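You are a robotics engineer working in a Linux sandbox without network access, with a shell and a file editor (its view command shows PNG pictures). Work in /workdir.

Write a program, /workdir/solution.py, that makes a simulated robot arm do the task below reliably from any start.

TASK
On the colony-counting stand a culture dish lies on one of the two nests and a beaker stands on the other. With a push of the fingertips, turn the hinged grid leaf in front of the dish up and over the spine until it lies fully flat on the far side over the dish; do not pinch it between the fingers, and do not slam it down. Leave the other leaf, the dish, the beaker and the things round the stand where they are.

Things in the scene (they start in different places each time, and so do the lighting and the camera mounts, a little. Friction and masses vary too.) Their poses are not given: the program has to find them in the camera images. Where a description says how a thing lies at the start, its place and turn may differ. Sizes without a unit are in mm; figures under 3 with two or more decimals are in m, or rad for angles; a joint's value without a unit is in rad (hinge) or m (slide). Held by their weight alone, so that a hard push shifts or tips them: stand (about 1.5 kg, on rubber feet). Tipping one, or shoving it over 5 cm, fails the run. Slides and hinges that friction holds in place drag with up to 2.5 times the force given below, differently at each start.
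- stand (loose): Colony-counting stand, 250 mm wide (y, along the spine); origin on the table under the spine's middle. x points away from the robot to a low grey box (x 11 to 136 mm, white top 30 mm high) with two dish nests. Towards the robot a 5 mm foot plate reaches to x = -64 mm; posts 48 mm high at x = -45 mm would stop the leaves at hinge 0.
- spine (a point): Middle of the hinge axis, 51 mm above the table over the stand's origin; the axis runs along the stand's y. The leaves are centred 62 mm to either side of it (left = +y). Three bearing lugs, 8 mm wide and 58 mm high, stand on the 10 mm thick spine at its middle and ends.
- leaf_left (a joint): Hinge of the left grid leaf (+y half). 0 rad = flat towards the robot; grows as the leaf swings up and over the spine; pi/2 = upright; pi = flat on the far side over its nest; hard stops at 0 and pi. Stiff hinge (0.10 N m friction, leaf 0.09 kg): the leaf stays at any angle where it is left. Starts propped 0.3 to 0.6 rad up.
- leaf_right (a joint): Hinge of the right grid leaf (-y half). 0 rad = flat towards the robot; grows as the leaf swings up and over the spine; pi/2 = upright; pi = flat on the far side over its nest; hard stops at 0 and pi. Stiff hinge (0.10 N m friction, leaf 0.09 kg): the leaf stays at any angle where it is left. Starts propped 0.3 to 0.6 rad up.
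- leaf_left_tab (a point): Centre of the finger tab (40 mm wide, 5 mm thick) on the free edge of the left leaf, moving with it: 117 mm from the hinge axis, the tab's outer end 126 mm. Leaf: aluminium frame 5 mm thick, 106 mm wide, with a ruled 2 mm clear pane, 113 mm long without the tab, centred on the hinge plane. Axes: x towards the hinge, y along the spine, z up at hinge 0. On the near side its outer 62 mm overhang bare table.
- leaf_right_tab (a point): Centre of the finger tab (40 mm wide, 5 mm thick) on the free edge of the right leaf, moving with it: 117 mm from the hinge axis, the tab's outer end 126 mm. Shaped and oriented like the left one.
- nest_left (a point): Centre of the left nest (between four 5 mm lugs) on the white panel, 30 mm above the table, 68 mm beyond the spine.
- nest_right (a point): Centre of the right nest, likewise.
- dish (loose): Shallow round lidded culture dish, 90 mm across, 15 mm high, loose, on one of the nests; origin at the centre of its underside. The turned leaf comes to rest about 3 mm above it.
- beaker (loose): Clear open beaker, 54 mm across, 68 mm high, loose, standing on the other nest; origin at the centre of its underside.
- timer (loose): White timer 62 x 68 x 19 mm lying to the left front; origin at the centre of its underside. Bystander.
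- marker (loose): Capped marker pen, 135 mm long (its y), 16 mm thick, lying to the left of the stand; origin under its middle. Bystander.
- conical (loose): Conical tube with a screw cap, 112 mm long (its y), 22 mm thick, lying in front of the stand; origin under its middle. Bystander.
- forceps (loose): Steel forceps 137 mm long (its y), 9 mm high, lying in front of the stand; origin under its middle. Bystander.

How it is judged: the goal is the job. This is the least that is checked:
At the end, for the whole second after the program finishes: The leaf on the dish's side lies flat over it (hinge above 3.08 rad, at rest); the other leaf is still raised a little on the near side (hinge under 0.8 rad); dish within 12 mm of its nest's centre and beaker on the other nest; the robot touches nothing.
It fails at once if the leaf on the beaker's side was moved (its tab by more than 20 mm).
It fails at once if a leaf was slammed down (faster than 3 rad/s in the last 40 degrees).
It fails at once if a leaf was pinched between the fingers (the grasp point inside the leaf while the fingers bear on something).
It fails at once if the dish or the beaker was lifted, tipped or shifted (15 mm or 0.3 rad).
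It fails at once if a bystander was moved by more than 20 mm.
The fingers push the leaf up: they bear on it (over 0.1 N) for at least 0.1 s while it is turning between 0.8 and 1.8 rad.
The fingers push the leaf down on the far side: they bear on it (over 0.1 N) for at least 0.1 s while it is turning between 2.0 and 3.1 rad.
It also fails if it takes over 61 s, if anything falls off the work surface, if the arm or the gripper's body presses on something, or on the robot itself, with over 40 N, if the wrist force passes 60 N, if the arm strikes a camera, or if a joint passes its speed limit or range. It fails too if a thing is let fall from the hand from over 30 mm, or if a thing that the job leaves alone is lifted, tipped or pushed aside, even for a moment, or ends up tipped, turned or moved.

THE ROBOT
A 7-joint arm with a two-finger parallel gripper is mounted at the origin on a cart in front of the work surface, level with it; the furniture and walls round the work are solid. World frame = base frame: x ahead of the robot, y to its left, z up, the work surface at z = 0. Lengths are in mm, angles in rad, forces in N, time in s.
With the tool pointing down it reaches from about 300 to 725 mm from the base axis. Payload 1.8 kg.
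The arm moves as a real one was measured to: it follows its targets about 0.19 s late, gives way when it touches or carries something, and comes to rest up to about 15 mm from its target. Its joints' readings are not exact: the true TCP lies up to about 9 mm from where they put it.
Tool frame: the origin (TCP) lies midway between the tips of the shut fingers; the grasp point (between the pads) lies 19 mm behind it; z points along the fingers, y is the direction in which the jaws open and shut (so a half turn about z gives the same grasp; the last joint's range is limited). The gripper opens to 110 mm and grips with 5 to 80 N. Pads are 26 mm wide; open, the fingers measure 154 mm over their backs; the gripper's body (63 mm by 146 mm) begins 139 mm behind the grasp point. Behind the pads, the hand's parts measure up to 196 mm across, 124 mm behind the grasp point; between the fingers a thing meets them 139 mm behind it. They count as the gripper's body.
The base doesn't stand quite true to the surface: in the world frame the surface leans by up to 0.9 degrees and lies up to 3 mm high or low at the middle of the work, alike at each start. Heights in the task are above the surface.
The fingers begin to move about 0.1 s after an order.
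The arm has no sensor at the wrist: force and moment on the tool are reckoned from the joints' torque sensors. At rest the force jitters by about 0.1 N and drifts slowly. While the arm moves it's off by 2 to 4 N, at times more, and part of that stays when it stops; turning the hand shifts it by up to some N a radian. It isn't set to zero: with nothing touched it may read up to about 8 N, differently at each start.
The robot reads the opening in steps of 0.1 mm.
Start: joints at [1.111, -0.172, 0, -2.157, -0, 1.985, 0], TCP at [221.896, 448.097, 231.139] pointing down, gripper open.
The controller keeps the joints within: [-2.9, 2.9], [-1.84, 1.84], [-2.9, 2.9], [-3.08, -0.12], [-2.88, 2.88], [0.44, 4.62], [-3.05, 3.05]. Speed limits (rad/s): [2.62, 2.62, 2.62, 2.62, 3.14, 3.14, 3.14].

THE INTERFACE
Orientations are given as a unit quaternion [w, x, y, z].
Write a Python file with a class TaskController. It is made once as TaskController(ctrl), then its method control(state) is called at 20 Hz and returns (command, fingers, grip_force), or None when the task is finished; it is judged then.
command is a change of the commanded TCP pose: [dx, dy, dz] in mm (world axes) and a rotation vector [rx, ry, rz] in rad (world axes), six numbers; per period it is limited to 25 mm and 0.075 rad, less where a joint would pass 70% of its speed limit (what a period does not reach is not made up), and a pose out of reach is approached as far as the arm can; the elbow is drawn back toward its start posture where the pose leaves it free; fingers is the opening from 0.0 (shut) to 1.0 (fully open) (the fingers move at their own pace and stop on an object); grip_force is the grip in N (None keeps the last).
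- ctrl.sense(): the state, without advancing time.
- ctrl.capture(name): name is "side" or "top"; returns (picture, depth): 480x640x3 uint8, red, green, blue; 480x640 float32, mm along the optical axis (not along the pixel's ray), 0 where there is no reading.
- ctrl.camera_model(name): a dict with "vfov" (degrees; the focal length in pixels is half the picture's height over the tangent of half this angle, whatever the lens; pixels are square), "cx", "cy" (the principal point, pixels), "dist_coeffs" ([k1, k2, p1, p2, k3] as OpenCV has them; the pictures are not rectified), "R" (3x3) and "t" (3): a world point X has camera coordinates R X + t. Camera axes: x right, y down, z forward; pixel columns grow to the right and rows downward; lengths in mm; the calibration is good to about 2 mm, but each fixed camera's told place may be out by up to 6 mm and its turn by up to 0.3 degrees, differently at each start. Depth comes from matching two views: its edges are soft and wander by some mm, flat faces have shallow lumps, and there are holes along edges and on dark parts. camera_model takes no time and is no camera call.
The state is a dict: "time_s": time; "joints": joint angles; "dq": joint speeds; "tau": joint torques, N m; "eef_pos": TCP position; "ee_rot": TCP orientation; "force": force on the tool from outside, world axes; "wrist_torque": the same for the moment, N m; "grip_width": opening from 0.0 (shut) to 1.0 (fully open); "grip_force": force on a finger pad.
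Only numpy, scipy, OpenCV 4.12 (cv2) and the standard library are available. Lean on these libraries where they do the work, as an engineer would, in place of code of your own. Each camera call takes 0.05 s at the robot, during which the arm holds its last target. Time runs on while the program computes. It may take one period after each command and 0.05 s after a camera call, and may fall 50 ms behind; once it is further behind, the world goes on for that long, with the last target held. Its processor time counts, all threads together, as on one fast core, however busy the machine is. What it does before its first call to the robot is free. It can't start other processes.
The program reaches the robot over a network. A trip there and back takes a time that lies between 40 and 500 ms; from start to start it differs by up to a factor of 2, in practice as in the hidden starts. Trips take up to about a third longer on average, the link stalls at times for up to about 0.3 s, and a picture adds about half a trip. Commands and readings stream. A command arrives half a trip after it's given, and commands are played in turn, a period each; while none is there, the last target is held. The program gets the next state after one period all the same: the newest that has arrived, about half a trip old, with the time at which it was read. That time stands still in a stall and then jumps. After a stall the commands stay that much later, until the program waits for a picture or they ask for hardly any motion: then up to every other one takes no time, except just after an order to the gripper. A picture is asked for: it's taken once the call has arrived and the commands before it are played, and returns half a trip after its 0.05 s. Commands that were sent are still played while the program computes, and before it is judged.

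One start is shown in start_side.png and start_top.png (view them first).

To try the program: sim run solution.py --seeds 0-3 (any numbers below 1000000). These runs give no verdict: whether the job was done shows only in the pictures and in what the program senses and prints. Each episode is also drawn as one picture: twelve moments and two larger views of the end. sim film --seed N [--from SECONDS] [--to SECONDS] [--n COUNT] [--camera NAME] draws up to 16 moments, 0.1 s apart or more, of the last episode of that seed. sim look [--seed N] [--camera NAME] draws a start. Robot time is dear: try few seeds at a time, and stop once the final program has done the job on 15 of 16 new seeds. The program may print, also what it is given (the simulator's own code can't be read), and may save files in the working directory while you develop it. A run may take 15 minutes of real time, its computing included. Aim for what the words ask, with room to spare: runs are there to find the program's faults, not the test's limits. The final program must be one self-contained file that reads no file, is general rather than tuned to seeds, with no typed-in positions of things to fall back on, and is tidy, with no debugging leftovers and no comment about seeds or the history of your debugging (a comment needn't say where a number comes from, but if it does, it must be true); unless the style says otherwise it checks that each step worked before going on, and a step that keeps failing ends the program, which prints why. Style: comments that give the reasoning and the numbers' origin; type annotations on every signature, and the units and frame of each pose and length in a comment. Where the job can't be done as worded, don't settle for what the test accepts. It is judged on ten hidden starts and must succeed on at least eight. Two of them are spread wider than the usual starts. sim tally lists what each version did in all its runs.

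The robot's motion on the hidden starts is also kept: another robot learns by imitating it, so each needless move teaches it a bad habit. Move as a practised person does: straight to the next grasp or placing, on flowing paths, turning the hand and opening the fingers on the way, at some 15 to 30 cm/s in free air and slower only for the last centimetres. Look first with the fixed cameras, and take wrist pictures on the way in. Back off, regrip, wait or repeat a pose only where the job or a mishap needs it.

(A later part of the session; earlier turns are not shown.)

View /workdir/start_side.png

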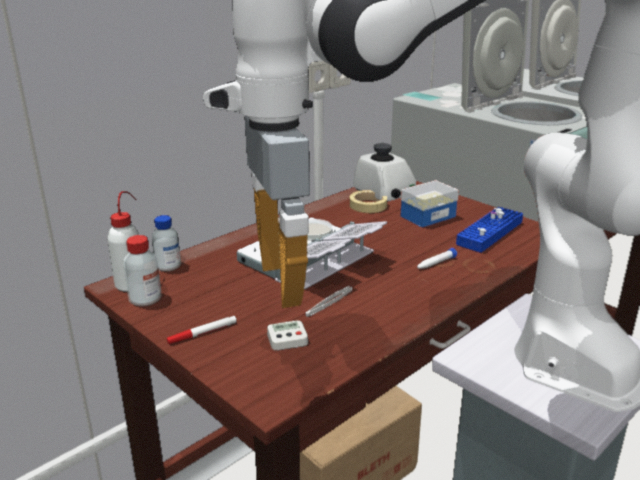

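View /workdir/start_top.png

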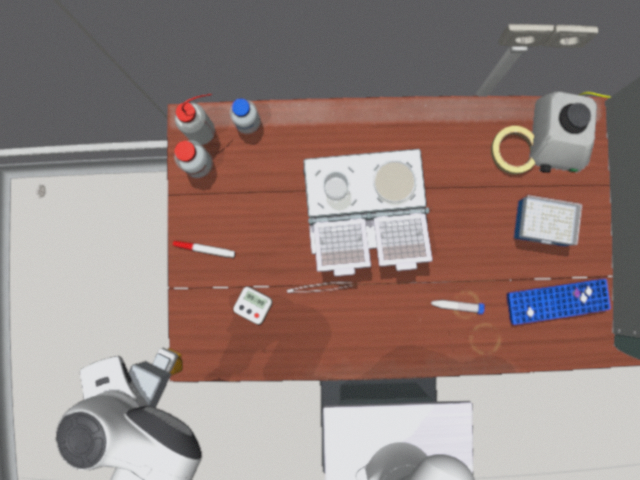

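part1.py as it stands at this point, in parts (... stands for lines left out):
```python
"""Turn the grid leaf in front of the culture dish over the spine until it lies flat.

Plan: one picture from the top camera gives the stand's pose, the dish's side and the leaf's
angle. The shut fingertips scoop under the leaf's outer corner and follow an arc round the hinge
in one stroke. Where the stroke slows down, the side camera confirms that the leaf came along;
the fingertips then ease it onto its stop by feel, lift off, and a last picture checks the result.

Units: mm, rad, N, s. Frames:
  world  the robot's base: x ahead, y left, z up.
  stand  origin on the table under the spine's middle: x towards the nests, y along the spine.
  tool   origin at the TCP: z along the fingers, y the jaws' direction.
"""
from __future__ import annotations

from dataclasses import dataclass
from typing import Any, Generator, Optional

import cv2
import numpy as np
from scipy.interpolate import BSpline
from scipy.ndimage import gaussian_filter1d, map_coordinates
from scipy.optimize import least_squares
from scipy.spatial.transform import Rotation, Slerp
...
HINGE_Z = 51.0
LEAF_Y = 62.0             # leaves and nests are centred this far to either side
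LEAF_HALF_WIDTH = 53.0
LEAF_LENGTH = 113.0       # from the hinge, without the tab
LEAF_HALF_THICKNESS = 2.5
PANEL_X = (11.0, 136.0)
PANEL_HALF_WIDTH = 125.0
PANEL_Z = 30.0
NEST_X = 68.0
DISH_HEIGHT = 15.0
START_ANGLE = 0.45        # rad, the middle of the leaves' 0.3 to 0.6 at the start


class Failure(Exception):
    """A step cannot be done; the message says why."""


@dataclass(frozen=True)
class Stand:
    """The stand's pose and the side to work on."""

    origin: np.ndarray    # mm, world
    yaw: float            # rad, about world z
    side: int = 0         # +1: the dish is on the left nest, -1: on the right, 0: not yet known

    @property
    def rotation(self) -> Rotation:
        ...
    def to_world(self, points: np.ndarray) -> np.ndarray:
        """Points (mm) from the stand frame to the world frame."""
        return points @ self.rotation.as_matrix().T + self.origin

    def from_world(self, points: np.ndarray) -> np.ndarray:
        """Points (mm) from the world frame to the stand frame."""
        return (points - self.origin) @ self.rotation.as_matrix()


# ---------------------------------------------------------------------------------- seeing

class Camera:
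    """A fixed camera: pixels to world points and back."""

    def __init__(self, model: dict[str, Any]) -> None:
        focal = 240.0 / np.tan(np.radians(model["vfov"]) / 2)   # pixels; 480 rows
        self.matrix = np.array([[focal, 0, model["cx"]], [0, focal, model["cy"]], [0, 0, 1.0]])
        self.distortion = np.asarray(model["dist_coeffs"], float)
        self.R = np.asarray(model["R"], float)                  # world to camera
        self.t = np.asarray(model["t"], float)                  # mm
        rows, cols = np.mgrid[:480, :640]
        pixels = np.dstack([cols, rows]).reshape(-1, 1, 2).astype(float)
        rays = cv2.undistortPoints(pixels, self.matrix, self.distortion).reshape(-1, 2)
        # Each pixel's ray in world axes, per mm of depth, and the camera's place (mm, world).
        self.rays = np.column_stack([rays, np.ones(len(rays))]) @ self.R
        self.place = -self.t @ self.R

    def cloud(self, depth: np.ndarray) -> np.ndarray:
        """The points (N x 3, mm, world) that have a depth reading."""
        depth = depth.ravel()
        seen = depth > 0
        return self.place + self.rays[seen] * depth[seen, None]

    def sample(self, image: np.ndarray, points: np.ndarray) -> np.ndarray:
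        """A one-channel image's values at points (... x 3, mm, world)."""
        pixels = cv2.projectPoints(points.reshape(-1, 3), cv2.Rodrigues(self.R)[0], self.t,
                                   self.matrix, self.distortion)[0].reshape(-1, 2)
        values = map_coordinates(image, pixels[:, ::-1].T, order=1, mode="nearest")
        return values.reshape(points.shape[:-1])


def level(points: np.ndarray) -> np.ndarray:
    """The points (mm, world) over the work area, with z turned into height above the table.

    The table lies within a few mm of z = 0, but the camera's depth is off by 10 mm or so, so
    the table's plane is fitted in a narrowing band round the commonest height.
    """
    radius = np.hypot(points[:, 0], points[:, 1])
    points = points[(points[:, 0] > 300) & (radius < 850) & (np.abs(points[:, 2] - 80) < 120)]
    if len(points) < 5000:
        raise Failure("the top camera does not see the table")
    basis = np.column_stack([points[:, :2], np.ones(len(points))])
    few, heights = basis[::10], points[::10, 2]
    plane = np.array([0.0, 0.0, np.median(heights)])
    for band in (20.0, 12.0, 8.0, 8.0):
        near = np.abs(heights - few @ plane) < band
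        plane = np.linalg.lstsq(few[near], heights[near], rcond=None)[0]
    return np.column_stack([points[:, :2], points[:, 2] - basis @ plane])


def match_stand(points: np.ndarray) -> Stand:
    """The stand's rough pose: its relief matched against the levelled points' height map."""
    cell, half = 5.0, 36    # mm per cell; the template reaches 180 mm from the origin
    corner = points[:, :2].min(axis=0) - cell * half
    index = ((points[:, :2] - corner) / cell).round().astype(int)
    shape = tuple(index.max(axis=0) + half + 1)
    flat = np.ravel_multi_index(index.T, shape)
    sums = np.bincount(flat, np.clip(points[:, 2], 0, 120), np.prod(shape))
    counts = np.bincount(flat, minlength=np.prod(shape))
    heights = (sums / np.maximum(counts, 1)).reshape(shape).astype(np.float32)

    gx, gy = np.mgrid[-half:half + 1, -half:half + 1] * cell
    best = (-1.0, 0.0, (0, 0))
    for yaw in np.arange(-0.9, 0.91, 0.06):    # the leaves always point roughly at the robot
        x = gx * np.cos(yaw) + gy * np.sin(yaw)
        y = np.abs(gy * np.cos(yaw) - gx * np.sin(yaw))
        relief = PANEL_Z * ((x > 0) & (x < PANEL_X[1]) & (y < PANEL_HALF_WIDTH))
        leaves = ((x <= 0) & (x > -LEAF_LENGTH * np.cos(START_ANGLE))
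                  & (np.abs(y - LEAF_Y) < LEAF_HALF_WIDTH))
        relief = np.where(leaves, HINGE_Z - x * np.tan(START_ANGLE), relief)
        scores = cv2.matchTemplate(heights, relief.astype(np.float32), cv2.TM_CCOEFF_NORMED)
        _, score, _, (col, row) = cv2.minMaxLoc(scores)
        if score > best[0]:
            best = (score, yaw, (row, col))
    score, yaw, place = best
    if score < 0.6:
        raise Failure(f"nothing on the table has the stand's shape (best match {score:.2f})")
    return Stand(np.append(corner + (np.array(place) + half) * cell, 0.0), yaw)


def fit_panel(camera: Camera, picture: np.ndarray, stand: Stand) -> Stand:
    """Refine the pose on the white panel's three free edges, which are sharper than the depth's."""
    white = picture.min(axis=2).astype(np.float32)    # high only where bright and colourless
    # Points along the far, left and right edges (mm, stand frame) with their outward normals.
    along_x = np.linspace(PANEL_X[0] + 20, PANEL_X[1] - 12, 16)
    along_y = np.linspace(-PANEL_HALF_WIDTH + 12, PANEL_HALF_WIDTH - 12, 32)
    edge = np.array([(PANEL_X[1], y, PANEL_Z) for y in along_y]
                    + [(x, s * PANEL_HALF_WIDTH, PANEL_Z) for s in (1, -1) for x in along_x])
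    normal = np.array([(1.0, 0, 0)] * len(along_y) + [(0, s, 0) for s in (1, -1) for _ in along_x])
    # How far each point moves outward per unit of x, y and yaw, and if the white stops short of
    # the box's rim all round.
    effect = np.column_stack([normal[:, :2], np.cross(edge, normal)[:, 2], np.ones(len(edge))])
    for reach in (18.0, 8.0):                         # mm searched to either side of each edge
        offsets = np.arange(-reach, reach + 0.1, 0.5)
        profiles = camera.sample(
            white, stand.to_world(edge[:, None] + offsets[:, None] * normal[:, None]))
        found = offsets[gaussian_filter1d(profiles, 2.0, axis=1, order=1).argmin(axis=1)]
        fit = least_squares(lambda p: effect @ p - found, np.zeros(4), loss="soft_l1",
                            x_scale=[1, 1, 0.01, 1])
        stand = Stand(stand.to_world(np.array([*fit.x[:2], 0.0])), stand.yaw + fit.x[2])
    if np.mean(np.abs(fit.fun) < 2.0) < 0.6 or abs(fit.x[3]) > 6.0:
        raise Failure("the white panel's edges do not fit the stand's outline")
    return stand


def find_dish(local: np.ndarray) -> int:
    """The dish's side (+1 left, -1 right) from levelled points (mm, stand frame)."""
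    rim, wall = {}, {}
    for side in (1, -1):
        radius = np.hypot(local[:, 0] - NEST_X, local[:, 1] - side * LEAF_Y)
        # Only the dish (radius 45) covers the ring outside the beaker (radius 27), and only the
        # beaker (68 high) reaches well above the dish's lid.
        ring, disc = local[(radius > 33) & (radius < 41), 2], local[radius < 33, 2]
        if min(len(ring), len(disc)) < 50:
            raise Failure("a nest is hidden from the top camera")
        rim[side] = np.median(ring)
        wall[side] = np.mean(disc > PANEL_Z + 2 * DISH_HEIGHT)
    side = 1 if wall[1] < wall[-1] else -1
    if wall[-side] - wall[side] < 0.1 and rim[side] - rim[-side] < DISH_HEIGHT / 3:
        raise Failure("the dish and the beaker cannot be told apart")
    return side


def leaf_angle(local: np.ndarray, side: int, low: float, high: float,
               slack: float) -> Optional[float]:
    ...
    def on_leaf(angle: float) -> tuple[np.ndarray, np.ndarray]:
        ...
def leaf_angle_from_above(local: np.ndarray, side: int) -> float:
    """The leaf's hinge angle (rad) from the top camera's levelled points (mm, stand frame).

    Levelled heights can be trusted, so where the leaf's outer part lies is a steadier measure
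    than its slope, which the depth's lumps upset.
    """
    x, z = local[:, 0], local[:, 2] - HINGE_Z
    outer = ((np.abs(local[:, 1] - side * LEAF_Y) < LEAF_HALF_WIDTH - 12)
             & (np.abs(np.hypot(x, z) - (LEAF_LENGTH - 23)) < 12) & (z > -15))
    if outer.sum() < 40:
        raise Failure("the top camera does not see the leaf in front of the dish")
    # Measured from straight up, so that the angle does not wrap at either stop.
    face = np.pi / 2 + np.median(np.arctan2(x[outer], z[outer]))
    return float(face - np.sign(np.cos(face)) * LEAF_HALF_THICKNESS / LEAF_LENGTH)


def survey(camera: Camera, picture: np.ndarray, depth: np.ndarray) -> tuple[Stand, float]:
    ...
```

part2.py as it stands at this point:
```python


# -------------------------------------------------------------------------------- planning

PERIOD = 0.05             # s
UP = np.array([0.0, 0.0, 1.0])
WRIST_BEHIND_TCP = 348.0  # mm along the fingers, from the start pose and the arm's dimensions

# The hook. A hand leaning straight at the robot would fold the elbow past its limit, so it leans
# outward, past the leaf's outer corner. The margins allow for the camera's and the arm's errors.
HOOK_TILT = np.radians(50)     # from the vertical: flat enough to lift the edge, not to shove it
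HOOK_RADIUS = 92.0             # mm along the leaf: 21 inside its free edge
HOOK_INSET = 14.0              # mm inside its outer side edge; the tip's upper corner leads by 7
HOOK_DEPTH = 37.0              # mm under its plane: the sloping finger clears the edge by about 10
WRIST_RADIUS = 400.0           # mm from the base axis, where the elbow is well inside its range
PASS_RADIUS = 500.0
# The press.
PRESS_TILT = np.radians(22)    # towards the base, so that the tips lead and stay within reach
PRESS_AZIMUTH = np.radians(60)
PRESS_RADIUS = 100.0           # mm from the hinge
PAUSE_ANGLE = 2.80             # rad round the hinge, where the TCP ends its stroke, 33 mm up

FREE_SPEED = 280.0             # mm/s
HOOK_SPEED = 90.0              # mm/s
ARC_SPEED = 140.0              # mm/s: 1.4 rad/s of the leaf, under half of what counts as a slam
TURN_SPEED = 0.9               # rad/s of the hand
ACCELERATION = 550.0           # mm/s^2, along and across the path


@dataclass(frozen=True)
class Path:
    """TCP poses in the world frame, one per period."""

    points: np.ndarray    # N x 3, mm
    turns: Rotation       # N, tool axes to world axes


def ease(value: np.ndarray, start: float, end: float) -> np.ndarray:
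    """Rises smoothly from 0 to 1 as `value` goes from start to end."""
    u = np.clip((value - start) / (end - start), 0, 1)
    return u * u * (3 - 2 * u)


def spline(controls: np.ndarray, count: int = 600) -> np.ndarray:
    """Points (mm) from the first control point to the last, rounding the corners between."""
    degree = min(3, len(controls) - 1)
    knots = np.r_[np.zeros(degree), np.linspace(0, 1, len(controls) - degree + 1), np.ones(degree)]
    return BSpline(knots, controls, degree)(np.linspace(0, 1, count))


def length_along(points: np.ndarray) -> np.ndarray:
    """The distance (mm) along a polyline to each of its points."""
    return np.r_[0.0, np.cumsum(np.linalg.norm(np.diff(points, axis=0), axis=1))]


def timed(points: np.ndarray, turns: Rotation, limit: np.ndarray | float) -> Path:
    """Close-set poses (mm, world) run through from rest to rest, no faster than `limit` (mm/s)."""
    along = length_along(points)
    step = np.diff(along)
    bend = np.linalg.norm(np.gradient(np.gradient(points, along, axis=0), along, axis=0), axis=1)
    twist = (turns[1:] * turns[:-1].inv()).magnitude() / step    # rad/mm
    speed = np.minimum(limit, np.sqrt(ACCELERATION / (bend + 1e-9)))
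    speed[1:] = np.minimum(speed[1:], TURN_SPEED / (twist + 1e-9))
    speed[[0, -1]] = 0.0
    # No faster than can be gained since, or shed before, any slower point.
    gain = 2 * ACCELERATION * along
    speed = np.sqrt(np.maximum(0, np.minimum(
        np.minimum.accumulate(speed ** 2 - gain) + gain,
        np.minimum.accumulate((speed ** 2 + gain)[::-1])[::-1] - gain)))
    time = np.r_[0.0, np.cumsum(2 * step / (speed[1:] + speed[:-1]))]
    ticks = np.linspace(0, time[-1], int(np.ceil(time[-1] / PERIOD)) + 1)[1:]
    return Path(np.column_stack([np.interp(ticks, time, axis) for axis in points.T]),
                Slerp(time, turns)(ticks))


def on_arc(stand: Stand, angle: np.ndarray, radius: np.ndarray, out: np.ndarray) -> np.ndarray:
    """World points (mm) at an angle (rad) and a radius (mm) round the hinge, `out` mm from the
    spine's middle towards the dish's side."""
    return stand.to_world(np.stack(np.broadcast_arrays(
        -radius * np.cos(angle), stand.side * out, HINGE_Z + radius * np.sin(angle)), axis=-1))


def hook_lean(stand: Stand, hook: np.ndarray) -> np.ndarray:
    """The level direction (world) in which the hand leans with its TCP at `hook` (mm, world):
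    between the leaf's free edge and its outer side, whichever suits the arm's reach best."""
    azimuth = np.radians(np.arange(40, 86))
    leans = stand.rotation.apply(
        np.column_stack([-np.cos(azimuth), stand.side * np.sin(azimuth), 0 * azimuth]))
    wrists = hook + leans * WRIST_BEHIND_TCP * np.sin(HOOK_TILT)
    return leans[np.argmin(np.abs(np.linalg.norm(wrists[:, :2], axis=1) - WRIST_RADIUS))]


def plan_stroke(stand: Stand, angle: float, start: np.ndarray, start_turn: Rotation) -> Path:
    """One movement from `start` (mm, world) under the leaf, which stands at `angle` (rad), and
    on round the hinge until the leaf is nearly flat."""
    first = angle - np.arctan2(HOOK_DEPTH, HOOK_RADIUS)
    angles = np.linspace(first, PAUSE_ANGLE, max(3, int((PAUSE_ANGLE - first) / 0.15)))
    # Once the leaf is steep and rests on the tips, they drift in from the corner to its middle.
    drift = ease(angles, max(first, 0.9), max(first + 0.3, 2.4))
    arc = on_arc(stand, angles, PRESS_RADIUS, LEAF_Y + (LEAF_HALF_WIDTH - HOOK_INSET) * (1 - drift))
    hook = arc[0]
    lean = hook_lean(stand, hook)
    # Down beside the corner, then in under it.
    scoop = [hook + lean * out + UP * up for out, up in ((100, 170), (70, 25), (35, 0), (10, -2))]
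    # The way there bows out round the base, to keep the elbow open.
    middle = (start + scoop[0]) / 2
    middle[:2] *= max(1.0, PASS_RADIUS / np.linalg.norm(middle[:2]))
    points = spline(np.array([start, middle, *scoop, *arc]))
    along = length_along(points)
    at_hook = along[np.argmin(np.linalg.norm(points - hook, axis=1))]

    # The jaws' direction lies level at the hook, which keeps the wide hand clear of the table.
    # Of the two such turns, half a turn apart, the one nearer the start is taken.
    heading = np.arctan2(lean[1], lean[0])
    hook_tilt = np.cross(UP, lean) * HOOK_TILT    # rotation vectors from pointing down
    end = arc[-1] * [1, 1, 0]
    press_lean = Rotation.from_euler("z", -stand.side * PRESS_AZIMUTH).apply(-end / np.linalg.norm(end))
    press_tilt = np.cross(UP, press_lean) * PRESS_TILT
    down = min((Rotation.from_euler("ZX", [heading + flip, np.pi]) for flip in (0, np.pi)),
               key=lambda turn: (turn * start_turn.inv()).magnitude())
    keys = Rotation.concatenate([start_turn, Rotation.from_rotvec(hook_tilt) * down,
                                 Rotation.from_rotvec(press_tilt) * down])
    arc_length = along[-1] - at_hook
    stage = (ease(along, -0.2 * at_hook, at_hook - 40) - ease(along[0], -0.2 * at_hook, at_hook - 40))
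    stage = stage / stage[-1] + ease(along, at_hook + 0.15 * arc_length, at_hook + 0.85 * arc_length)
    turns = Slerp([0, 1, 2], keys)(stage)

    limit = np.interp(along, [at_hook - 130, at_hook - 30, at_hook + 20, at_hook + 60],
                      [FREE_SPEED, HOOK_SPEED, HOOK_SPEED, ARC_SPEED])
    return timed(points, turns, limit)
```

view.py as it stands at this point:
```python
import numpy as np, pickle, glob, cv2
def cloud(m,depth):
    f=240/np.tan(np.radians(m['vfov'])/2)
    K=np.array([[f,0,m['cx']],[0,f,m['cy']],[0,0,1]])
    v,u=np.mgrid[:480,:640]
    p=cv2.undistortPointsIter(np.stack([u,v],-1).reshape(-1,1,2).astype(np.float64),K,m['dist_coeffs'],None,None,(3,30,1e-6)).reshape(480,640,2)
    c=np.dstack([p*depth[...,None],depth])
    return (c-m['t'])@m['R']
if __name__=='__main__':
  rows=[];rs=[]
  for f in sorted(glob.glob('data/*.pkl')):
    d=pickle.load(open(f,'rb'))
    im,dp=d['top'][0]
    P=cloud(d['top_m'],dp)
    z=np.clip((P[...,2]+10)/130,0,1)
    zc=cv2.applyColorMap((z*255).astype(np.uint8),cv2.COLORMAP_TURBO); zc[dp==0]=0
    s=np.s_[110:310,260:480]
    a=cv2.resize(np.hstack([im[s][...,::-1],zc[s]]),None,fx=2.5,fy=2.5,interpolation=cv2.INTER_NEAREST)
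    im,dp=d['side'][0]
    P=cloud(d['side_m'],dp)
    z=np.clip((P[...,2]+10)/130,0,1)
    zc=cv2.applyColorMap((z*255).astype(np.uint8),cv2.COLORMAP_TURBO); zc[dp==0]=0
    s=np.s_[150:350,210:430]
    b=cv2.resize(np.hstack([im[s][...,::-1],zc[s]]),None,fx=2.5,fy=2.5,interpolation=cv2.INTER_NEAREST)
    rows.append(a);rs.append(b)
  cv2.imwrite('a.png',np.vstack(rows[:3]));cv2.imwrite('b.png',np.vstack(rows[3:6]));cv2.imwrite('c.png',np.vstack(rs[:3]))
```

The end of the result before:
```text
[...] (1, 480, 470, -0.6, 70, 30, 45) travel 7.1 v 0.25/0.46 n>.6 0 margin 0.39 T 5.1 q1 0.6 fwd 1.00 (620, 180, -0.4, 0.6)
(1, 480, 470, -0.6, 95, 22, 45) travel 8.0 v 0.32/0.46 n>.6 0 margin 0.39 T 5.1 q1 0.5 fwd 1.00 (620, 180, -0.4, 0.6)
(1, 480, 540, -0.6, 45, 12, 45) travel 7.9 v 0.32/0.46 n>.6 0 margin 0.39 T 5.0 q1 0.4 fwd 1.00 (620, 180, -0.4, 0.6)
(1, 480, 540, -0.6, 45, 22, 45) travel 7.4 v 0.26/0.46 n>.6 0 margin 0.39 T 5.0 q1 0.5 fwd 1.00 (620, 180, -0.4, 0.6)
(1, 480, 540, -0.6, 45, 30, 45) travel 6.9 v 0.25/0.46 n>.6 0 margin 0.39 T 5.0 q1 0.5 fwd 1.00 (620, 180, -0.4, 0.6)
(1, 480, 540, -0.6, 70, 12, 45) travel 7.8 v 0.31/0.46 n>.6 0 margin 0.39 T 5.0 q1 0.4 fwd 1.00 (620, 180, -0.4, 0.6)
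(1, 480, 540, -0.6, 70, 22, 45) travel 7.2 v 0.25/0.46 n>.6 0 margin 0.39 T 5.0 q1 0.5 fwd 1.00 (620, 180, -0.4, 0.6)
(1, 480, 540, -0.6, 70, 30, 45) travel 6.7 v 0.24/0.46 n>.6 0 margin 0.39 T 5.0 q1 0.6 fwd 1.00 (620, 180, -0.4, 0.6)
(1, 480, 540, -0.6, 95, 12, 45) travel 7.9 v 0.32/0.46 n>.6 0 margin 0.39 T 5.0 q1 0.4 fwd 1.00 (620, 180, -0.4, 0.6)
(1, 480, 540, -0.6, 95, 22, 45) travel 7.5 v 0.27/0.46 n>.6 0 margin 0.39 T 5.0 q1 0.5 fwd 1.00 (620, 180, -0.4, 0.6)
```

```bash
cd /workdir; cat > solution.py <<'E'
"""Turn the grid leaf in front of the culture dish over the spine until it lies flat.

One picture from the top camera gives the stand's pose, the dish's side and the leaf's angle. The
shut fingertips scoop under the leaf's outer corner and follow an arc round the hinge in one
stroke. Where the stroke slows down, the side camera confirms that the leaf came along; the tips
then ease it onto its stop by feel and lift off, and a last picture checks the result.

Units: mm, rad, N, s. Frames:
  world  the robot's base: x ahead, y left, z up.
  stand  origin on the table under the spine's middle: x towards the nests, y along the spine.
  tool   origin at the TCP: z along the fingers, y the jaws' direction.
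"""
from __future__ import annotations

from dataclasses import dataclass, replace
from typing import Any, Generator, Optional

import cv2
import numpy as np
from scipy.interpolate import BSpline
from scipy.ndimage import gaussian_filter1d, map_coordinates, maximum_filter1d
from scipy.optimize import least_squares
from scipy.spatial.transform import Rotation, Slerp

# The stand, from the task's description (mm, stand frame).
HINGE_Z = 51.0
LEAF_Y = 62.0             # leaves and nests are centred this far to either side
LEAF_HALF_WIDTH = 53.0
LEAF_LENGTH = 113.0       # from the hinge, without the tab
LEAF_HALF_THICKNESS = 2.5
PANEL_X = (11.0, 136.0)
PANEL_HALF_WIDTH = 125.0
PANEL_Z = 30.0
NEST_X = 68.0
DISH_HEIGHT = 15.0
START_ANGLE = 0.45        # rad, the middle of the leaves' 0.3 to 0.6 at the start

UP = np.array([0.0, 0.0, 1.0])


class Failure(Exception):
    """A step cannot be done; the message says why."""


@dataclass(frozen=True)
class Stand:
    """The stand's pose and the side to work on."""

    origin: np.ndarray    # mm, world
    yaw: float            # rad, about world z
    side: int = 0         # +1: the dish is on the left nest, -1: on the right, 0: not yet known

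    @property
    def axes(self) -> np.ndarray:
        """The stand's axes in the world frame, as columns."""
        return Rotation.from_euler("z", self.yaw).as_matrix()

    def to_world(self, points: np.ndarray) -> np.ndarray:
        """Points (mm) from the stand frame to the world frame."""
        return points @ self.axes.T + self.origin

    def from_world(self, points: np.ndarray) -> np.ndarray:
        """Points (mm) from the world frame to the stand frame."""
        return (points - self.origin) @ self.axes


# ---------------------------------------------------------------------------------- seeing

class Camera:
    """A fixed camera: pixels to world points and back."""

    def __init__(self, model: dict[str, Any]) -> None:
        focal = 240.0 / np.tan(np.radians(model["vfov"]) / 2)   # pixels; 480 rows
        self.matrix = np.array([[focal, 0, model["cx"]], [0, focal, model["cy"]], [0, 0, 1.0]])
        self.distortion = np.asarray(model["dist_coeffs"], float)
        self.R = np.asarray(model["R"], float)                  # world axes to camera axes
        self.t = np.asarray(model["t"], float)                  # mm, camera frame
        rows, cols = np.mgrid[:480, :640]
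        pixels = np.dstack([cols, rows]).reshape(-1, 1, 2).astype(float)
        rays = cv2.undistortPoints(pixels, self.matrix, self.distortion).reshape(-1, 2)
        # Each pixel's ray in world axes, per mm of depth, and the camera's place (mm, world).
        self.rays = np.column_stack([rays, np.ones(len(rays))]) @ self.R
        self.place = -self.t @ self.R

    def cloud(self, depth: np.ndarray) -> np.ndarray:
        """The points (N x 3, mm, world) that have a depth reading."""
        depth = depth.ravel()
        seen = depth > 0
        return self.place + self.rays[seen] * depth[seen, None]

    def sample(self, image: np.ndarray, points: np.ndarray) -> np.ndarray:
        """A one-channel image's values at points (... x 3, mm, world)."""
        pixels = cv2.projectPoints(points.reshape(-1, 3), cv2.Rodrigues(self.R)[0], self.t,
                                   self.matrix, self.distortion)[0].reshape(-1, 2)
        values = map_coordinates(image, pixels[:, ::-1].T, order=1, mode="nearest")
        return values.reshape(points.shape[:-1])


def level(points: np.ndarray) -> np.ndarray:
    """The points (mm, world) over the work area, with z turned into height above the table.

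    The table lies within a few mm of z = 0, but the camera puts it up to 15 mm off, so its plane
    is fitted in a narrowing band round the median height.
    """
    radius = np.hypot(points[:, 0], points[:, 1])
    points = points[(points[:, 0] > 300) & (radius < 850)
                    & (points[:, 2] > -40) & (points[:, 2] < 200)]
    if len(points) < 5000:
        raise Failure("the top camera does not see the table")
    basis = np.column_stack([points[:, :2], np.ones(len(points))])
    few, heights = basis[::10], points[::10, 2]
    plane = np.array([0.0, 0.0, np.median(heights)])
    for band in (20.0, 12.0, 8.0, 8.0):    # mm
        near = np.abs(heights - few @ plane) < band
        plane = np.linalg.lstsq(few[near], heights[near], rcond=None)[0]
    return np.column_stack([points[:, :2], points[:, 2] - basis @ plane])


def match_stand(points: np.ndarray) -> Stand:
    """The stand's rough pose: its relief matched against levelled points (mm, world)."""
    cell, half = 5.0, 36    # mm per cell; the template reaches 180 mm from the origin
    corner = points[:, :2].min(axis=0) - cell * half
    index = ((points[:, :2] - corner) / cell).round().astype(int)
    shape = tuple(index.max(axis=0) + half + 1)
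    flat = np.ravel_multi_index(index.T, shape)
    # Capped at the leaves' greatest height, so that tall things do not outweigh the stand.
    sums = np.bincount(flat, np.clip(points[:, 2], 0, 120), np.prod(shape))
    counts = np.bincount(flat, minlength=np.prod(shape))
    heights = (sums / np.maximum(counts, 1)).reshape(shape).astype(np.float32)

    gx, gy = np.mgrid[-half:half + 1, -half:half + 1] * cell
    best = (-1.0, 0.0, (0, 0))
    for yaw in np.arange(-0.9, 0.91, 0.06):    # the leaves point roughly at the robot
        x = gx * np.cos(yaw) + gy * np.sin(yaw)
        y = np.abs(gy * np.cos(yaw) - gx * np.sin(yaw))
        relief = PANEL_Z * ((x > 0) & (x < PANEL_X[1]) & (y < PANEL_HALF_WIDTH))
        leaves = ((x <= 0) & (x > -LEAF_LENGTH * np.cos(START_ANGLE))
                  & (np.abs(y - LEAF_Y) < LEAF_HALF_WIDTH))
        relief = np.where(leaves, HINGE_Z - x * np.tan(START_ANGLE), relief)
        scores = cv2.matchTemplate(heights, relief.astype(np.float32), cv2.TM_CCOEFF_NORMED)
        _, score, _, (col, row) = cv2.minMaxLoc(scores)
        best = max(best, (score, yaw, (row, col)))
    score, yaw, place = best
    if score < 0.6:
        raise Failure(f"nothing on the table has the stand's shape (best match {score:.2f})")
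    return Stand(np.append(corner + (np.array(place) + half) * cell, 0.0), yaw)


def fit_panel(camera: Camera, picture: np.ndarray, stand: Stand) -> Stand:
    """Refine the pose on the white panel's three free edges, sharper in colour than in depth."""
    white = picture.min(axis=2).astype(np.float32)    # high only where bright and colourless
    # Points along the far, left and right edges (mm, stand frame) with their outward normals.
    along_x = np.linspace(PANEL_X[0] + 20, PANEL_X[1] - 12, 16)
    along_y = np.linspace(-PANEL_HALF_WIDTH + 12, PANEL_HALF_WIDTH - 12, 32)
    edge = np.array([(PANEL_X[1], y, PANEL_Z) for y in along_y]
                    + [(x, s * PANEL_HALF_WIDTH, PANEL_Z) for s in (1, -1) for x in along_x])
    normal = np.array([(1.0, 0, 0)] * len(along_y) + [(0, s, 0) for s in (1, -1) for _ in along_x])
    # How far each point moves outward per unit of x, y, yaw, and of a margin all round, since
    # the white stops a little short of the box's rim.
    effect = np.column_stack([normal[:, :2], np.cross(edge, normal)[:, 2], np.ones(len(edge))])
    for reach in (18.0, 8.0):                         # mm searched to either side of each edge
        offsets = np.arange(-reach, reach + 0.1, 0.5)
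        profiles = camera.sample(
            white, stand.to_world(edge[:, None] + offsets[:, None] * normal[:, None]))
        found = offsets[gaussian_filter1d(profiles, 2.0, axis=1, order=1).argmin(axis=1)]
        fit = least_squares(lambda p: effect @ p - found, np.zeros(4), loss="soft_l1",
                            x_scale=[1, 1, 0.01, 1])
        stand = replace(stand, origin=stand.to_world(np.append(fit.x[:2], 0.0)),
                        yaw=stand.yaw + fit.x[2])
    if np.mean(np.abs(fit.fun) < 2.0) < 0.6 or abs(fit.x[3]) > 6.0:
        raise Failure("the white panel's edges do not fit the stand's outline")
    return stand


def find_dish(local: np.ndarray) -> int:
    """The dish's side (+1 left, -1 right) from levelled points (mm, stand frame)."""
    lead = 0.0
    for side in (1, -1):
        radius = np.hypot(local[:, 0] - NEST_X, local[:, 1] - side * LEAF_Y)
        ring, disc = local[(radius > 33) & (radius < 41), 2], local[radius < 33, 2]
        if min(len(ring), len(disc)) < 50:
            raise Failure("a nest is hidden from the top camera")
        # Two signs, each worth about 1: only the dish (radius 45) covers the ring outside the
        # beaker (radius 27), and only the beaker's wall, a third of the disc, stands well above
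        # the dish's lid.
        lead += side * (np.median(ring) / DISH_HEIGHT
                        - 3 * np.mean(disc > PANEL_Z + 2 * DISH_HEIGHT))
    if abs(lead) < 0.5:
        raise Failure("the dish and the beaker cannot be told apart")
    return 1 if lead > 0 else -1


def leaf_strip(local: np.ndarray, side: int) -> tuple[np.ndarray, np.ndarray]:
    """x and z from the hinge (mm, stand axes) of the points (mm, stand frame) in the space that
    the leaf on `side` sweeps, less its blurred side edges."""
    x, z = local[:, 0], local[:, 2] - HINGE_Z
    keep = ((np.abs(local[:, 1] - side * LEAF_Y) < LEAF_HALF_WIDTH - 12)
            & (np.hypot(x, z) < LEAF_LENGTH + 15))
    return x[keep], z[keep]


def leaf_angle_from_above(local: np.ndarray, side: int) -> float:
    """A raised leaf's hinge angle (rad) from the top camera's levelled points (mm, stand frame).

    Levelled heights can be trusted, so where the leaf's outer part lies is a steadier measure
    than its slope, which the depth's lumps upset.
    """
    x, z = leaf_strip(local, side)
    outer = (np.hypot(x, z) > 75) & (z > 8)    # mm; the dish's lid is 6 below the hinge
    if outer.sum() < 60:
        raise Failure("the top camera does not see the leaf in front of the dish")
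    face = np.median(np.arctan2(z[outer], -x[outer]))
    return float(face - np.cos(face) * LEAF_HALF_THICKNESS / LEAF_LENGTH)


def far_side_slope(local: np.ndarray, side: int) -> Optional[float]:
    """The hinge angle (rad) that matches the slope of the largest flat face over the dish's nest,
    from the side camera's points (mm, stand frame); None if there is no such face.

    A bare dish reads as about pi, like a flat leaf. Seen along the spine the face is a line,
    which the camera's errors may shift off the hinge, so its offset is left free.
    """
    x, z = leaf_strip(local, side)
    band, enough = 5.0, 150                  # mm, about the depth's noise; points
    offsets = np.arange(-16.0, 16.1, 2.0)    # mm

    def split(angle: float) -> tuple[np.ndarray, np.ndarray]:
        """The points' distances (mm) along and across a leaf at `angle` (rad), within its length."""
        along = z * np.sin(angle) - x * np.cos(angle)
        keep = (along > 20) & (along < LEAF_LENGTH - 8)
        return along[keep], (z * np.cos(angle) + x * np.sin(angle))[keep]

    best = (0, 0.0, 0.0)
    for angle in np.arange(2.0, 3.35, 0.03):
        across = np.sort(split(angle)[1])
        votes = np.searchsorted(across, offsets + band) - np.searchsorted(across, offsets - band)
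        best = max(best, (votes.max(), angle, offsets[votes.argmax()]))
    _, angle, offset = best
    for _ in range(3):
        along, across = split(angle)
        inlier = np.abs(across - offset) < 1.6 * band
        if inlier.sum() < enough or np.ptp(np.percentile(along[inlier], [5, 95])) < 45:
            return None    # too small a patch to be the leaf
        slope, offset = np.polyfit(along[inlier], across[inlier], 1)
        angle += np.arctan(slope)
    return float(angle)


# -------------------------------------------------------------------------------- planning

PERIOD = 0.05                  # s
# The arm's links (mm, mm, rad): Franka's modified Denavit-Hartenberg a, d and alpha.
LINKS = ((0, 333, 0), (0, 0, -np.pi / 2), (0, 316, np.pi / 2), (82.5, 0, np.pi / 2),
         (-82.5, 384, -np.pi / 2), (0, 0, np.pi / 2), (88, 0, np.pi / 2))
WRIST_TO_TCP = 348.3           # mm along the fingers; fits the given start joints and TCP
JOINT_SPEEDS = np.array([2.62] * 4 + [3.14] * 3)    # rad/s, the limits
JOINT_SHARE = 0.45             # of those limits; beyond 0.7 the controller drops motion
# The controller's pull towards the start posture, per period and joint; fitted to logged motion.
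POSTURE_PULL = 0.025 * np.array([0, 1, 1, 1, 1, 1, 0])

# The hook. A hand leaning straight at the robot would fold the elbow past its limit, so it leans
# outward, past the leaf's outer corner. The margins allow for the camera's and the arm's errors.
HOOK_TILT = np.radians(50)     # from the vertical: flat enough to lift the edge, not to shove it
HOOK_INSET = 17.0              # mm of the TCP inside the leaf's outer side edge
HOOK_LAG = 0.45                # rad round the hinge: 43 mm under the leaf, so that the sloping
#                                finger passes about 10 mm below its edge
HOOK_FLOOR = 42.0              # mm over the table: the tip's lower corner clears the 22 mm tube
WRIST_RADIUS = 470.0           # mm from the base axis, where the arm's joints move least
PASS_RADIUS = 520.0            # mm from the base axis: the way to the leaf keeps the elbow open
# The arc and the press.
ARC_RADIUS = 99.0              # mm from the hinge: 14 inside the frame's end, 27 inside the tab's
ARC_END = 2.90                 # rad round the hinge: the TCP is then 24 mm above the hinge
PRESS_TILT = np.radians(22)    # from the vertical: the hand stays above things beside the stand
PRESS_AZIMUTH = np.radians(65)  # outward from the way to the base: keeps the wrist from lining up

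FREE_SPEED = 280.0             # mm/s
HOOK_SPEED = 100.0             # mm/s
ARC_SPEED = 140.0              # mm/s: 1.4 rad/s of the leaf, under half of what counts as a slam
TURN_SPEED = 0.9               # rad/s of the hand
ACCELERATION = 600.0           # mm/s^2, along and across the path


@dataclass(frozen=True)
class Path:
    """TCP poses in the world frame, one per period."""

    points: np.ndarray    # N x 3, mm
    turns: Rotation       # N, tool axes to world axes
    along: np.ndarray     # N, mm travelled


def ease(value: np.ndarray | float, start: float, end: float) -> np.ndarray:
    """Rises smoothly from 0 to 1 as `value` goes from start to end."""
    u = np.clip((value - start) / (end - start), 0, 1)
    return u * u * (3 - 2 * u)


def spline(controls: np.ndarray) -> np.ndarray:
    """Close-set points from the first control point to the last (mm), rounding the corners."""
    degree = min(3, len(controls) - 1)
    knots = np.r_[np.zeros(degree), np.linspace(0, 1, len(controls) - degree + 1), np.ones(degree)]
    return BSpline(knots, controls, degree)(np.linspace(0, 1, 600))


def length_along(points: np.ndarray) -> np.ndarray:
    """The distance (mm) along a polyline to each of its points."""
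    return np.r_[0.0, np.cumsum(np.linalg.norm(np.diff(points, axis=0), axis=1))]


def timed(points: np.ndarray, turns: Rotation, limit: np.ndarray | float) -> Path:
    """Close-set poses (mm, world) run through from rest to rest, no faster than `limit` (mm/s)."""
    along = length_along(points)
    step = np.diff(along)
    bend = np.linalg.norm(np.gradient(np.gradient(points, along, axis=0), along, axis=0), axis=1)
    twist = (turns[1:] * turns[:-1].inv()).magnitude() / step    # rad/mm
    speed = np.minimum(limit, np.sqrt(ACCELERATION / (bend + 1e-9)))
    speed[1:] = np.minimum(speed[1:], TURN_SPEED / (twist + 1e-9))
    speed[[0, -1]] = 0.0
    # No faster than can be gained since, or shed before, any slower point.
    gain = 2 * ACCELERATION * along
    speed = np.sqrt(np.maximum(0, np.minimum(
        np.minimum.accumulate(speed ** 2 - gain) + gain,
        np.minimum.accumulate((speed ** 2 + gain)[::-1])[::-1] - gain)))
    time = np.r_[0.0, np.cumsum(2 * step / (speed[1:] + speed[:-1]))]
    ticks = np.linspace(0, time[-1], int(np.ceil(time[-1] / PERIOD)) + 1)[1:]
    return Path(np.column_stack([np.interp(ticks, time, axis) for axis in points.T]),
                Slerp(time, turns)(ticks), np.interp(ticks, time, along))


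def joint_shares(path: Path, joints: np.ndarray, posture: np.ndarray) -> np.ndarray:
    """For each period of a path begun at `joints` (rad), the fastest joint's share of its speed
    limit, as a controller that draws the elbow towards `posture` (rad) would move them."""
    shares = []
    for point, turn in zip(path.points, path.turns.as_matrix()):
        frame, frames = np.eye(4), []    # link frames to world, mm
        for (a, d, alpha), angle in zip(LINKS, joints):
            c, s, ca, sa = np.cos(angle), np.sin(angle), np.cos(alpha), np.sin(alpha)
            frame = frame @ [[c, -s, 0, a], [s * ca, c * ca, -sa, -d * sa],
                             [s * sa, c * sa, ca, d * ca], [0, 0, 0, 1]]
            frames.append(frame)
        axes, origins = np.array(frames)[:, :3, 2], np.array(frames)[:, :3, 3]
        tcp = origins[-1] + WRIST_TO_TCP * axes[-1]
        jacobian = np.hstack([np.cross(axes, tcp - origins), axes]).T
        error = np.r_[point - tcp, cv2.Rodrigues(turn @ frame[:3, :3].T)[0].ravel()]
        pull = POSTURE_PULL * (posture - joints)
        step = pull + np.linalg.lstsq(jacobian, error - jacobian @ pull, rcond=None)[0]
        joints = joints + step
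        shares.append(np.max(np.abs(step) / JOINT_SPEEDS) / PERIOD)
    shares[0] = 0.0    # this step only closes the gap between the arm and its target
    return np.array(shares)


def timed_for_joints(points: np.ndarray, turns: Rotation, limit: np.ndarray | float,
                     joints: np.ndarray, posture: np.ndarray) -> Path:
    """Like `timed`, but slowed wherever a joint would race; `joints` and `posture` in rad."""
    path = timed(points, turns, limit)
    # The forecast may be some periods out, so each peak is widened.
    excess = maximum_filter1d(joint_shares(path, joints, posture), 9) / JOINT_SHARE
    if excess.max() <= 1:
        return path
    speeds = np.diff(path.along, prepend=0.0) / PERIOD
    allowed = np.where(excess > 1, speeds / np.clip(excess, 1, 5), FREE_SPEED)
    return timed(points, turns,
                 np.minimum(limit, np.interp(length_along(points), path.along, allowed)))


def bow(start: np.ndarray, end: np.ndarray) -> np.ndarray:
    """A control point (mm, world) midway between two others, moved out from the base if near it."""
    middle = (start + end) / 2
    middle[:2] *= max(1.0, PASS_RADIUS / np.linalg.norm(middle[:2]))
    return middle


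def hook_lean(stand: Stand, hook: np.ndarray) -> np.ndarray:
    """The level direction (world) in which the hand leans with its TCP at `hook` (mm, world):
    between the leaf's corner and its outer side, whichever suits the arm's reach best."""
    azimuth = np.radians(np.arange(45, 96))
    leans = np.column_stack([-np.cos(azimuth), stand.side * np.sin(azimuth),
                             np.zeros_like(azimuth)]) @ stand.axes.T
    wrists = hook + leans * WRIST_TO_TCP * np.sin(HOOK_TILT)
    return leans[np.argmin(np.abs(np.linalg.norm(wrists[:, :2], axis=1) - WRIST_RADIUS))]


def shape_stroke(stand: Stand, angle: float, start: np.ndarray, start_turn: Rotation,
                 deeper: float) -> tuple[np.ndarray, Rotation, np.ndarray]:
    """One movement from `start` (mm, world) under the leaf, which stands at `angle` (rad), and on
    round the hinge until the leaf is nearly flat. `deeper` (mm) hooks further in and lower down.

    Returns close-set TCP points (mm, world), the turns there and the speed limits (mm/s).
    """
    first = np.clip(angle - HOOK_LAG - deeper / ARC_RADIUS,
                    np.arcsin((HOOK_FLOOR - HINGE_Z) / ARC_RADIUS), ARC_END - 0.6)
    angles = np.linspace(first, ARC_END, int((ARC_END - first) / 0.14))
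    # Once the leaf is steep and rests on the tips, they drift in from its corner to its middle.
    drift = ease(angles, 0.9, 2.4)
    out = LEAF_Y + (LEAF_HALF_WIDTH - HOOK_INSET - deeper) * (1 - drift)
    arc = stand.to_world(np.column_stack([-ARC_RADIUS * np.cos(angles), stand.side * out,
                                          HINGE_Z + ARC_RADIUS * np.sin(angles)]))
    hook = arc[0]
    lean = hook_lean(stand, hook)
    # Down beside the corner from above the leaves' reach, then in under it (mm out, mm up).
    scoop = [hook + lean * away + UP * up for away, up in ((72, 25), (35, 0), (8, -1))]
    above = hook + lean * 95
    above[2] = max(215.0, hook[2] + 90)
    points = spline(np.array([start, bow(start, above), above, *scoop, *arc]))
    along = length_along(points)
    at_hook = along[np.argmin(np.linalg.norm(points - hook, axis=1))]

    # Tilts are rotation vectors (rad, world) from pointing straight down.
    inward = -arc[-1] * [1, 1, 0] / np.linalg.norm(arc[-1, :2])
    press_lean = Rotation.from_euler("z", -stand.side * PRESS_AZIMUTH).apply(inward)
    press_tilt = np.cross(UP, press_lean) * PRESS_TILT
    hook_tilt = np.cross(UP, lean) * HOOK_TILT
    hook_tilt += ease(angle, 1.2, 2.2) * (press_tilt - hook_tilt)    # a steep leaf needs no hook
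    # The jaws' direction lies level at the hook, which keeps the wide hand clear of the table.
    # Of the two such turns, half a turn apart, the one nearer the start is taken.
    heading = np.arctan2(lean[1], lean[0])
    down = min((Rotation.from_euler("ZX", [heading + flip, np.pi]) for flip in (0, np.pi)),
               key=lambda turn: (turn * start_turn.inv()).magnitude())
    keys = Rotation.concatenate([start_turn, Rotation.from_rotvec(hook_tilt) * down,
                                 Rotation.from_rotvec(press_tilt) * down])
    # The hand leans over on the way in and straightens up along the arc.
    way_in = np.sin(np.minimum(along / (at_hook - 40), 1) * np.pi / 2)
    round_arc = ease((along - at_hook) / (along[-1] - at_hook), 0.15, 0.9)
    turns = Slerp([0, 1, 2], keys)(way_in + round_arc)

    limit = np.interp(along - at_hook, [-120, -30, 20, 60],
                      [FREE_SPEED, HOOK_SPEED, HOOK_SPEED, ARC_SPEED])
    return points, turns, limit


# ---------------------------------------------------------------------------------- acting

TRIES = 3
RETRY_DEEPER = 6.0         # mm further under the leaf with each new try
# The hinge takes at most 3 N at the tips and the force reading wanders by about 4 N.
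COLLISION_FORCE = 18.0     # N
STOP_FORCE = 6.0           # N more than while the leaf was still turning
# The arm gives about 1 mm per N and news of a touch takes 0.5 s or more to act on, so the target
# drops briskly only as far as the arm's own lag takes up, and then creeps.
PRESS_SPEEDS = (55.0, 13.0)    # mm/s
PRESS_SLOW_Z = 50.0        # mm, world: the TCP meets a flat leaf at about 57
PRESS_FLOOR_Z = 15.0       # mm, world: the lowest target, well past that and the arm's give
LIFT_Z = 115.0             # mm, world: off the leaf and out of the side camera's view of it
# The side camera reads a slope to about 0.1 rad: enough to tell these from flat.
CAME_ALONG_BELOW = 2.98    # rad: a face sloping more than this is the leaf, not the dish's lid
FLAT_ABOVE = 2.98          # rad

Command = tuple[list[float], float, Optional[float]]


class TaskController:
    """Runs the job as a generator that yields one command per period."""

    def __init__(self, ctrl: Any) -> None:
        self.ctrl = ctrl
        self.top = Camera(ctrl.camera_model("top"))
        self.side = Camera(ctrl.camera_model("side"))
        self.state = ctrl.sense()
        self.posture = np.array(self.state["joints"], float)    # rad
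        # The commanded TCP pose (mm, world). The start pose leaves the top camera's view free.
        self.point = self.home = np.array(self.state["eef_pos"], float)
        self.turn = self.home_turn = Rotation.from_quat(self.state["ee_rot"], scalar_first=True)
        self.steps = self.run()

    def control(self, state: dict[str, Any]) -> Optional[Command]:
        """The next command, or None when the job is done or given up."""
        self.state = state
        try:
            return next(self.steps, None)
        except Failure as failure:
            print(f"Giving up: {failure}.")
            return None

    def run(self) -> Generator[Command, None, None]:
        """The whole job."""
        stand = yield from self.bring_over(*self.survey())
        for _ in range(TRIES):
            stopped = yield from self.press()
            yield from self.lift()
            angle = self.look_at_far_side(stand)
            if stopped and angle is not None and angle > FLAT_ABOVE:
                print("The leaf lies flat over the dish.")
                return
        raise Failure("the leaf is not seen lying flat" if stopped
                      else "the fingertips do not feel the leaf's stop")

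    def survey(self) -> tuple[Stand, float]:
        """The stand, and the hinge angle (rad) of the leaf on the dish's side."""
        for left in reversed(range(TRIES)):
            picture, depth = self.ctrl.capture("top")
            try:
                points = level(self.top.cloud(depth))
                stand = fit_panel(self.top, picture, match_stand(points))
                local = stand.from_world(points)
                side = find_dish(local)
                return replace(stand, side=side), leaf_angle_from_above(local, side)
            except Failure:
                if not left:
                    raise

    def survey_again(self, stand: Stand) -> tuple[Stand, float]:
        """The same after a mishap, when the leaf may stand at any angle and hide the dish."""
        picture, depth = self.ctrl.capture("top")
        points = level(self.top.cloud(depth))
        angle = leaf_angle_from_above(stand.from_world(points), stand.side)
        if angle < np.pi / 2:    # the panel's edges are in view, and the stand may have shifted
            stand = fit_panel(self.top, picture, stand)
        return stand, angle

    def look_at_far_side(self, stand: Stand) -> Optional[float]:
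        """The slope, as a hinge angle (rad), of what the side camera sees over the dish's nest."""
        depth = self.ctrl.capture("side")[1]
        return far_side_slope(stand.from_world(self.side.cloud(depth)), stand.side)

    def bring_over(self, stand: Stand, angle: float) -> Generator[Command, None, Stand]:
        """Sweep the leaf from `angle` (rad) until it is seen sloping down over the dish."""
        for attempt in range(TRIES):
            if attempt:
                yield from self.go_home()
                stand, angle = self.survey_again(stand)
            path = self.plan(*shape_stroke(stand, angle, self.point, self.turn,
                                           attempt * RETRY_DEEPER))
            if (yield from self.follow_guarded(path)):
                slope = self.look_at_far_side(stand)
                if slope is not None and slope < CAME_ALONG_BELOW:
                    return stand
                trouble = "the leaf did not come over with the fingertips"
                yield from self.lift()
            else:
                trouble = "the hand ran into something"
            print(f"Try {attempt + 1}: {trouble}.")
        raise Failure(trouble)

    def press(self) -> Generator[Command, None, bool]:
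        """Lower the tips until the leaf's stop pushes back; False if it never does."""
        forces, heights = [], []    # N and mm, world z
        while self.point[2] > PRESS_FLOOR_Z:
            speed = np.interp(self.point[2], [PRESS_SLOW_Z - 4, PRESS_SLOW_Z + 4],
                              PRESS_SPEEDS[::-1])
            yield self.order(self.point - UP * speed * PERIOD, self.turn)
            forces.append(self.state["force"][2])
            heights.append(self.state["eef_pos"][2])
            # The reading has an unknown offset, so a rise counts, and only with the tips at rest.
            rise = np.mean(forces[-2:]) - np.median(forces[:14])
            at_rest = len(heights) > 4 and heights[-5] - heights[-1] < 1.2
            if rise > COLLISION_FORCE or (rise > STOP_FORCE and at_rest):
                return True
        return False

    def lift(self) -> Generator[Command, None, None]:
        """Rise straight up, clear of the leaf."""
        yield from self.travel([np.append(self.point[:2], LIFT_Z)], self.turn)

    def go_home(self) -> Generator[Command, None, None]:
        """Return to the start pose, passing well above an upright leaf (177 mm)."""
        if np.linalg.norm(self.point - self.home) > 1:
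            above = np.append(self.point[:2], 300.0)
            yield from self.travel([above, bow(above, self.home), self.home], self.home_turn)
        for _ in range(8):    # the arm is 0.2 s or more behind its target
            yield self.order(self.point, self.turn)

    def travel(self, controls: list[np.ndarray], turn: Rotation) -> Generator[Command, None, None]:
        """Move through free air by way of control points (mm, world), ending at `turn`."""
        points = spline(np.array([self.point, *controls]))
        along = length_along(points)
        turns = Slerp([0, 1], Rotation.concatenate([self.turn, turn]))(ease(along, 0, along[-1]))
        yield from self.follow(self.plan(points, turns, FREE_SPEED))

    def plan(self, points: np.ndarray, turns: Rotation, limit: np.ndarray | float) -> Path:
        """Time poses (mm, world) that begin where the arm is, no faster than `limit` (mm/s)."""
        return timed_for_joints(points, turns, limit, np.array(self.state["joints"], float),
                                self.posture)

    def follow(self, path: Path) -> Generator[Command, None, None]:
        """Send a path."""
        for point, turn in zip(path.points, path.turns):
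            yield self.order(point, turn)

    def follow_guarded(self, path: Path) -> Generator[Command, None, bool]:
        """Send a path; on a collision, back out along it and return False."""
        unloaded = np.array(self.state["force"])    # N, world
        for sent, command in enumerate(self.follow(path)):
            yield command
            if np.linalg.norm(self.state["force"] - unloaded) > COLLISION_FORCE:
                for k in reversed(range(sent)):
                    yield self.order(path.points[k], path.turns[k])
                return False
        return True

    def order(self, point: np.ndarray, turn: Rotation) -> Command:
        """The command that moves the target to a pose (mm, world), with the fingers shut."""
        change = [*(point - self.point), *(turn * self.turn.inv()).as_rotvec()]
        self.point, self.turn = point, turn
        return change, 0.0, None
E
cat > off2.py <<'E'
from solution import *
import solution as S,bik,kin,itertools,time,pickle,glob
from scipy.spatial import cKDTree
t=open('off.py').read();exec(t[t.index('# shut'):t.index('s0=np')])
for f in sorted(glob.glob('data/*.pkl')):
    d=pickle.load(open(f,'rb'));cam=Camera(d['top_m']);im,dp=d['top'][0]
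    pts=level(cam.cloud(dp));st=fit_panel(cam,im,match_stand(pts));loc=st.from_world(pts);sd=find_dish(loc)
    print(sd,[round(leaf_angle_from_above(st.from_world(level(cam.cloud(x[1]))),sd),3) for x in d['top']])
O=cam.cloud(dp);loc=st.from_world(O);O=O[(O[:,2]>45)&(O[:,2]<700)&(O[:,0]>330)&((O[:,1]<-230)|((O[:,1]>300)&(O[:,0]>590))|(O[:,0]>720))];T=cKDTree(O)
def plan(st,a,dp=0): return timed_for_joints(*shape_stroke(st,a,bik.s0,bik.R0,dp),kin.q0,kin.q0)
G=list(itertools.product((1,-1),(520,575,630),(-110,-10,80,190),(-.45,-.15,.15,.45),(.3,.6)))
t0=time.process_time();P=[plan(Stand(np.array([x,y,0.]),yaw,s),a) for s,x,y,yaw,a in G];print('cpu',(time.process_time()-t0)/len(G))
R=[]
for g,pa,Q in zip(G,P,bik.run(P)):
    st=Stand(np.array([g[1],g[2],0.]),g[3],g[0]);W=np.concatenate([np.vstack([FIN[::7],HAND])@r.T+p for p,r in zip(pa.points[::3],pa.turns.as_matrix()[::3])])
    R.append(((abs(np.diff(Q,axis=0))/.05/bik.vm).max(),-np.minimum(Q-bik.lo,bik.hi-Q).min(),-T.query(W,distance_upper_bound=150)[0].min(),-leafd(st.from_world(W),.6,-g[0]).min(),len(Q)*.05))
R=np.array(R)
for k,n in enumerate(['speed','margin','obst','other','T']): print(n,[(G[i],R[i,k].round(2).item()) for i in np.argsort(-R[:,k])[:4]],np.median(R[:,k]))
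rng=np.random.default_rng(0)
for a in (.3,.45,.6):
  for s,y,yaw in ((-1,0,-.3),(-1,0,.3),(1,150,-.2)):
    st=Stand(np.array([570,y,0.]),yaw,s);pa=plan(st,a);k=np.argmin(pa.points[:,2])-10;pa=Path(pa.points[k:],pa.turns[k:],None);ok=0;gm=[];wedge=[]
    for e in rng.normal(0,6,(100,3)):
        tt,g,b=simleaf(pa,st,a,e);ok+=(not b) and tt[-1]>2.7;gm.append(g);wedge.append(tt[13]-a)
    print(a,s,yaw,'ok',ok,'grasp',np.min(gm).round(1),'wedge',np.percentile(wedge,[50,90]).round(2))
E
OMP_NUM_THREADS=1 python3 off2.py
```

```text
-1 [0.378, 0.392, 0.377]
-1 [0.41, 0.418, 0.406]
-1 [0.531, 0.525, 0.545]
-1 [0.523, 0.509, 0.503]
-1 [0.627, 0.625, 0.625]
1 [0.6, 0.598, 0.61]
cpu 0.014584465588541665
speed [((1, 630, 190, -0.45, 0.3), 1882.52), ((1, 630, 190, -0.45, 0.6), 170.24), ((-1, 630, 190, 0.45, 0.3), 0.45), ((-1, 630, 190, 0.45, 0.6), 0.45)] 0.33394518267474727
margin [((1, 630, 190, -0.45, 0.3), 271.02), ((1, 630, 190, -0.45, 0.6), 23.54), ((-1, 520, 190, -0.45, 0.3), -0.09), ((-1, 520, 190, -0.45, 0.6), -0.1)] -0.42614289761100643
obst [((-1, 575, -110, 0.45, 0.3), -0.55), ((-1, 575, -110, 0.45, 0.6), -0.56), ((1, 630, -110, -0.45, 0.6), -0.6), ((-1, 630, 190, 0.45, 0.3), -0.65)] -58.07038741757796
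other [((-1, 630, -110, 0.45, 0.3), -77.32), ((-1, 575, -110, 0.15, 0.3), -78.71), ((-1, 630, -110, 0.45, 0.6), -79.26), ((-1, 520, -110, -0.15, 0.3), -79.57)] -98.37279214070682
T [((1, 630, 190, -0.45, 0.6), 7.95), ((1, 630, 190, -0.45, 0.3), 7.9), ((-1, 630, -110, 0.45, 0.3), 6.85), ((-1, 520, -110, 0.45, 0.3), 6.75)] 5.45
0.3 -1 -0.3 ok 100 grasp 7.3 wedge [0.   0.06]
0.3 -1 0.3 ok 98 grasp 13.0 wedge [0. 0.]
0.3 1 -0.2 ok 100 grasp 12.8 wedge [0.   0.01]
0.45 -1 -0.3 ok 100 grasp 7.4 wedge [0.   0.04]
0.45 -1 0.3 ok 99 grasp 13.2 wedge [0. 0.]
0.45 1 -0.2 ok 100 grasp 12.7 wedge [0. 0.]
0.6 -1 -0.3 ok 100 grasp 7.5 wedge [0.   0.01]
0.6 -1 0.3 ok 100 grasp 13.7 wedge [0. 0.]
0.6 1 -0.2 ok 100 grasp 13.3 wedge [0. 0.]
```

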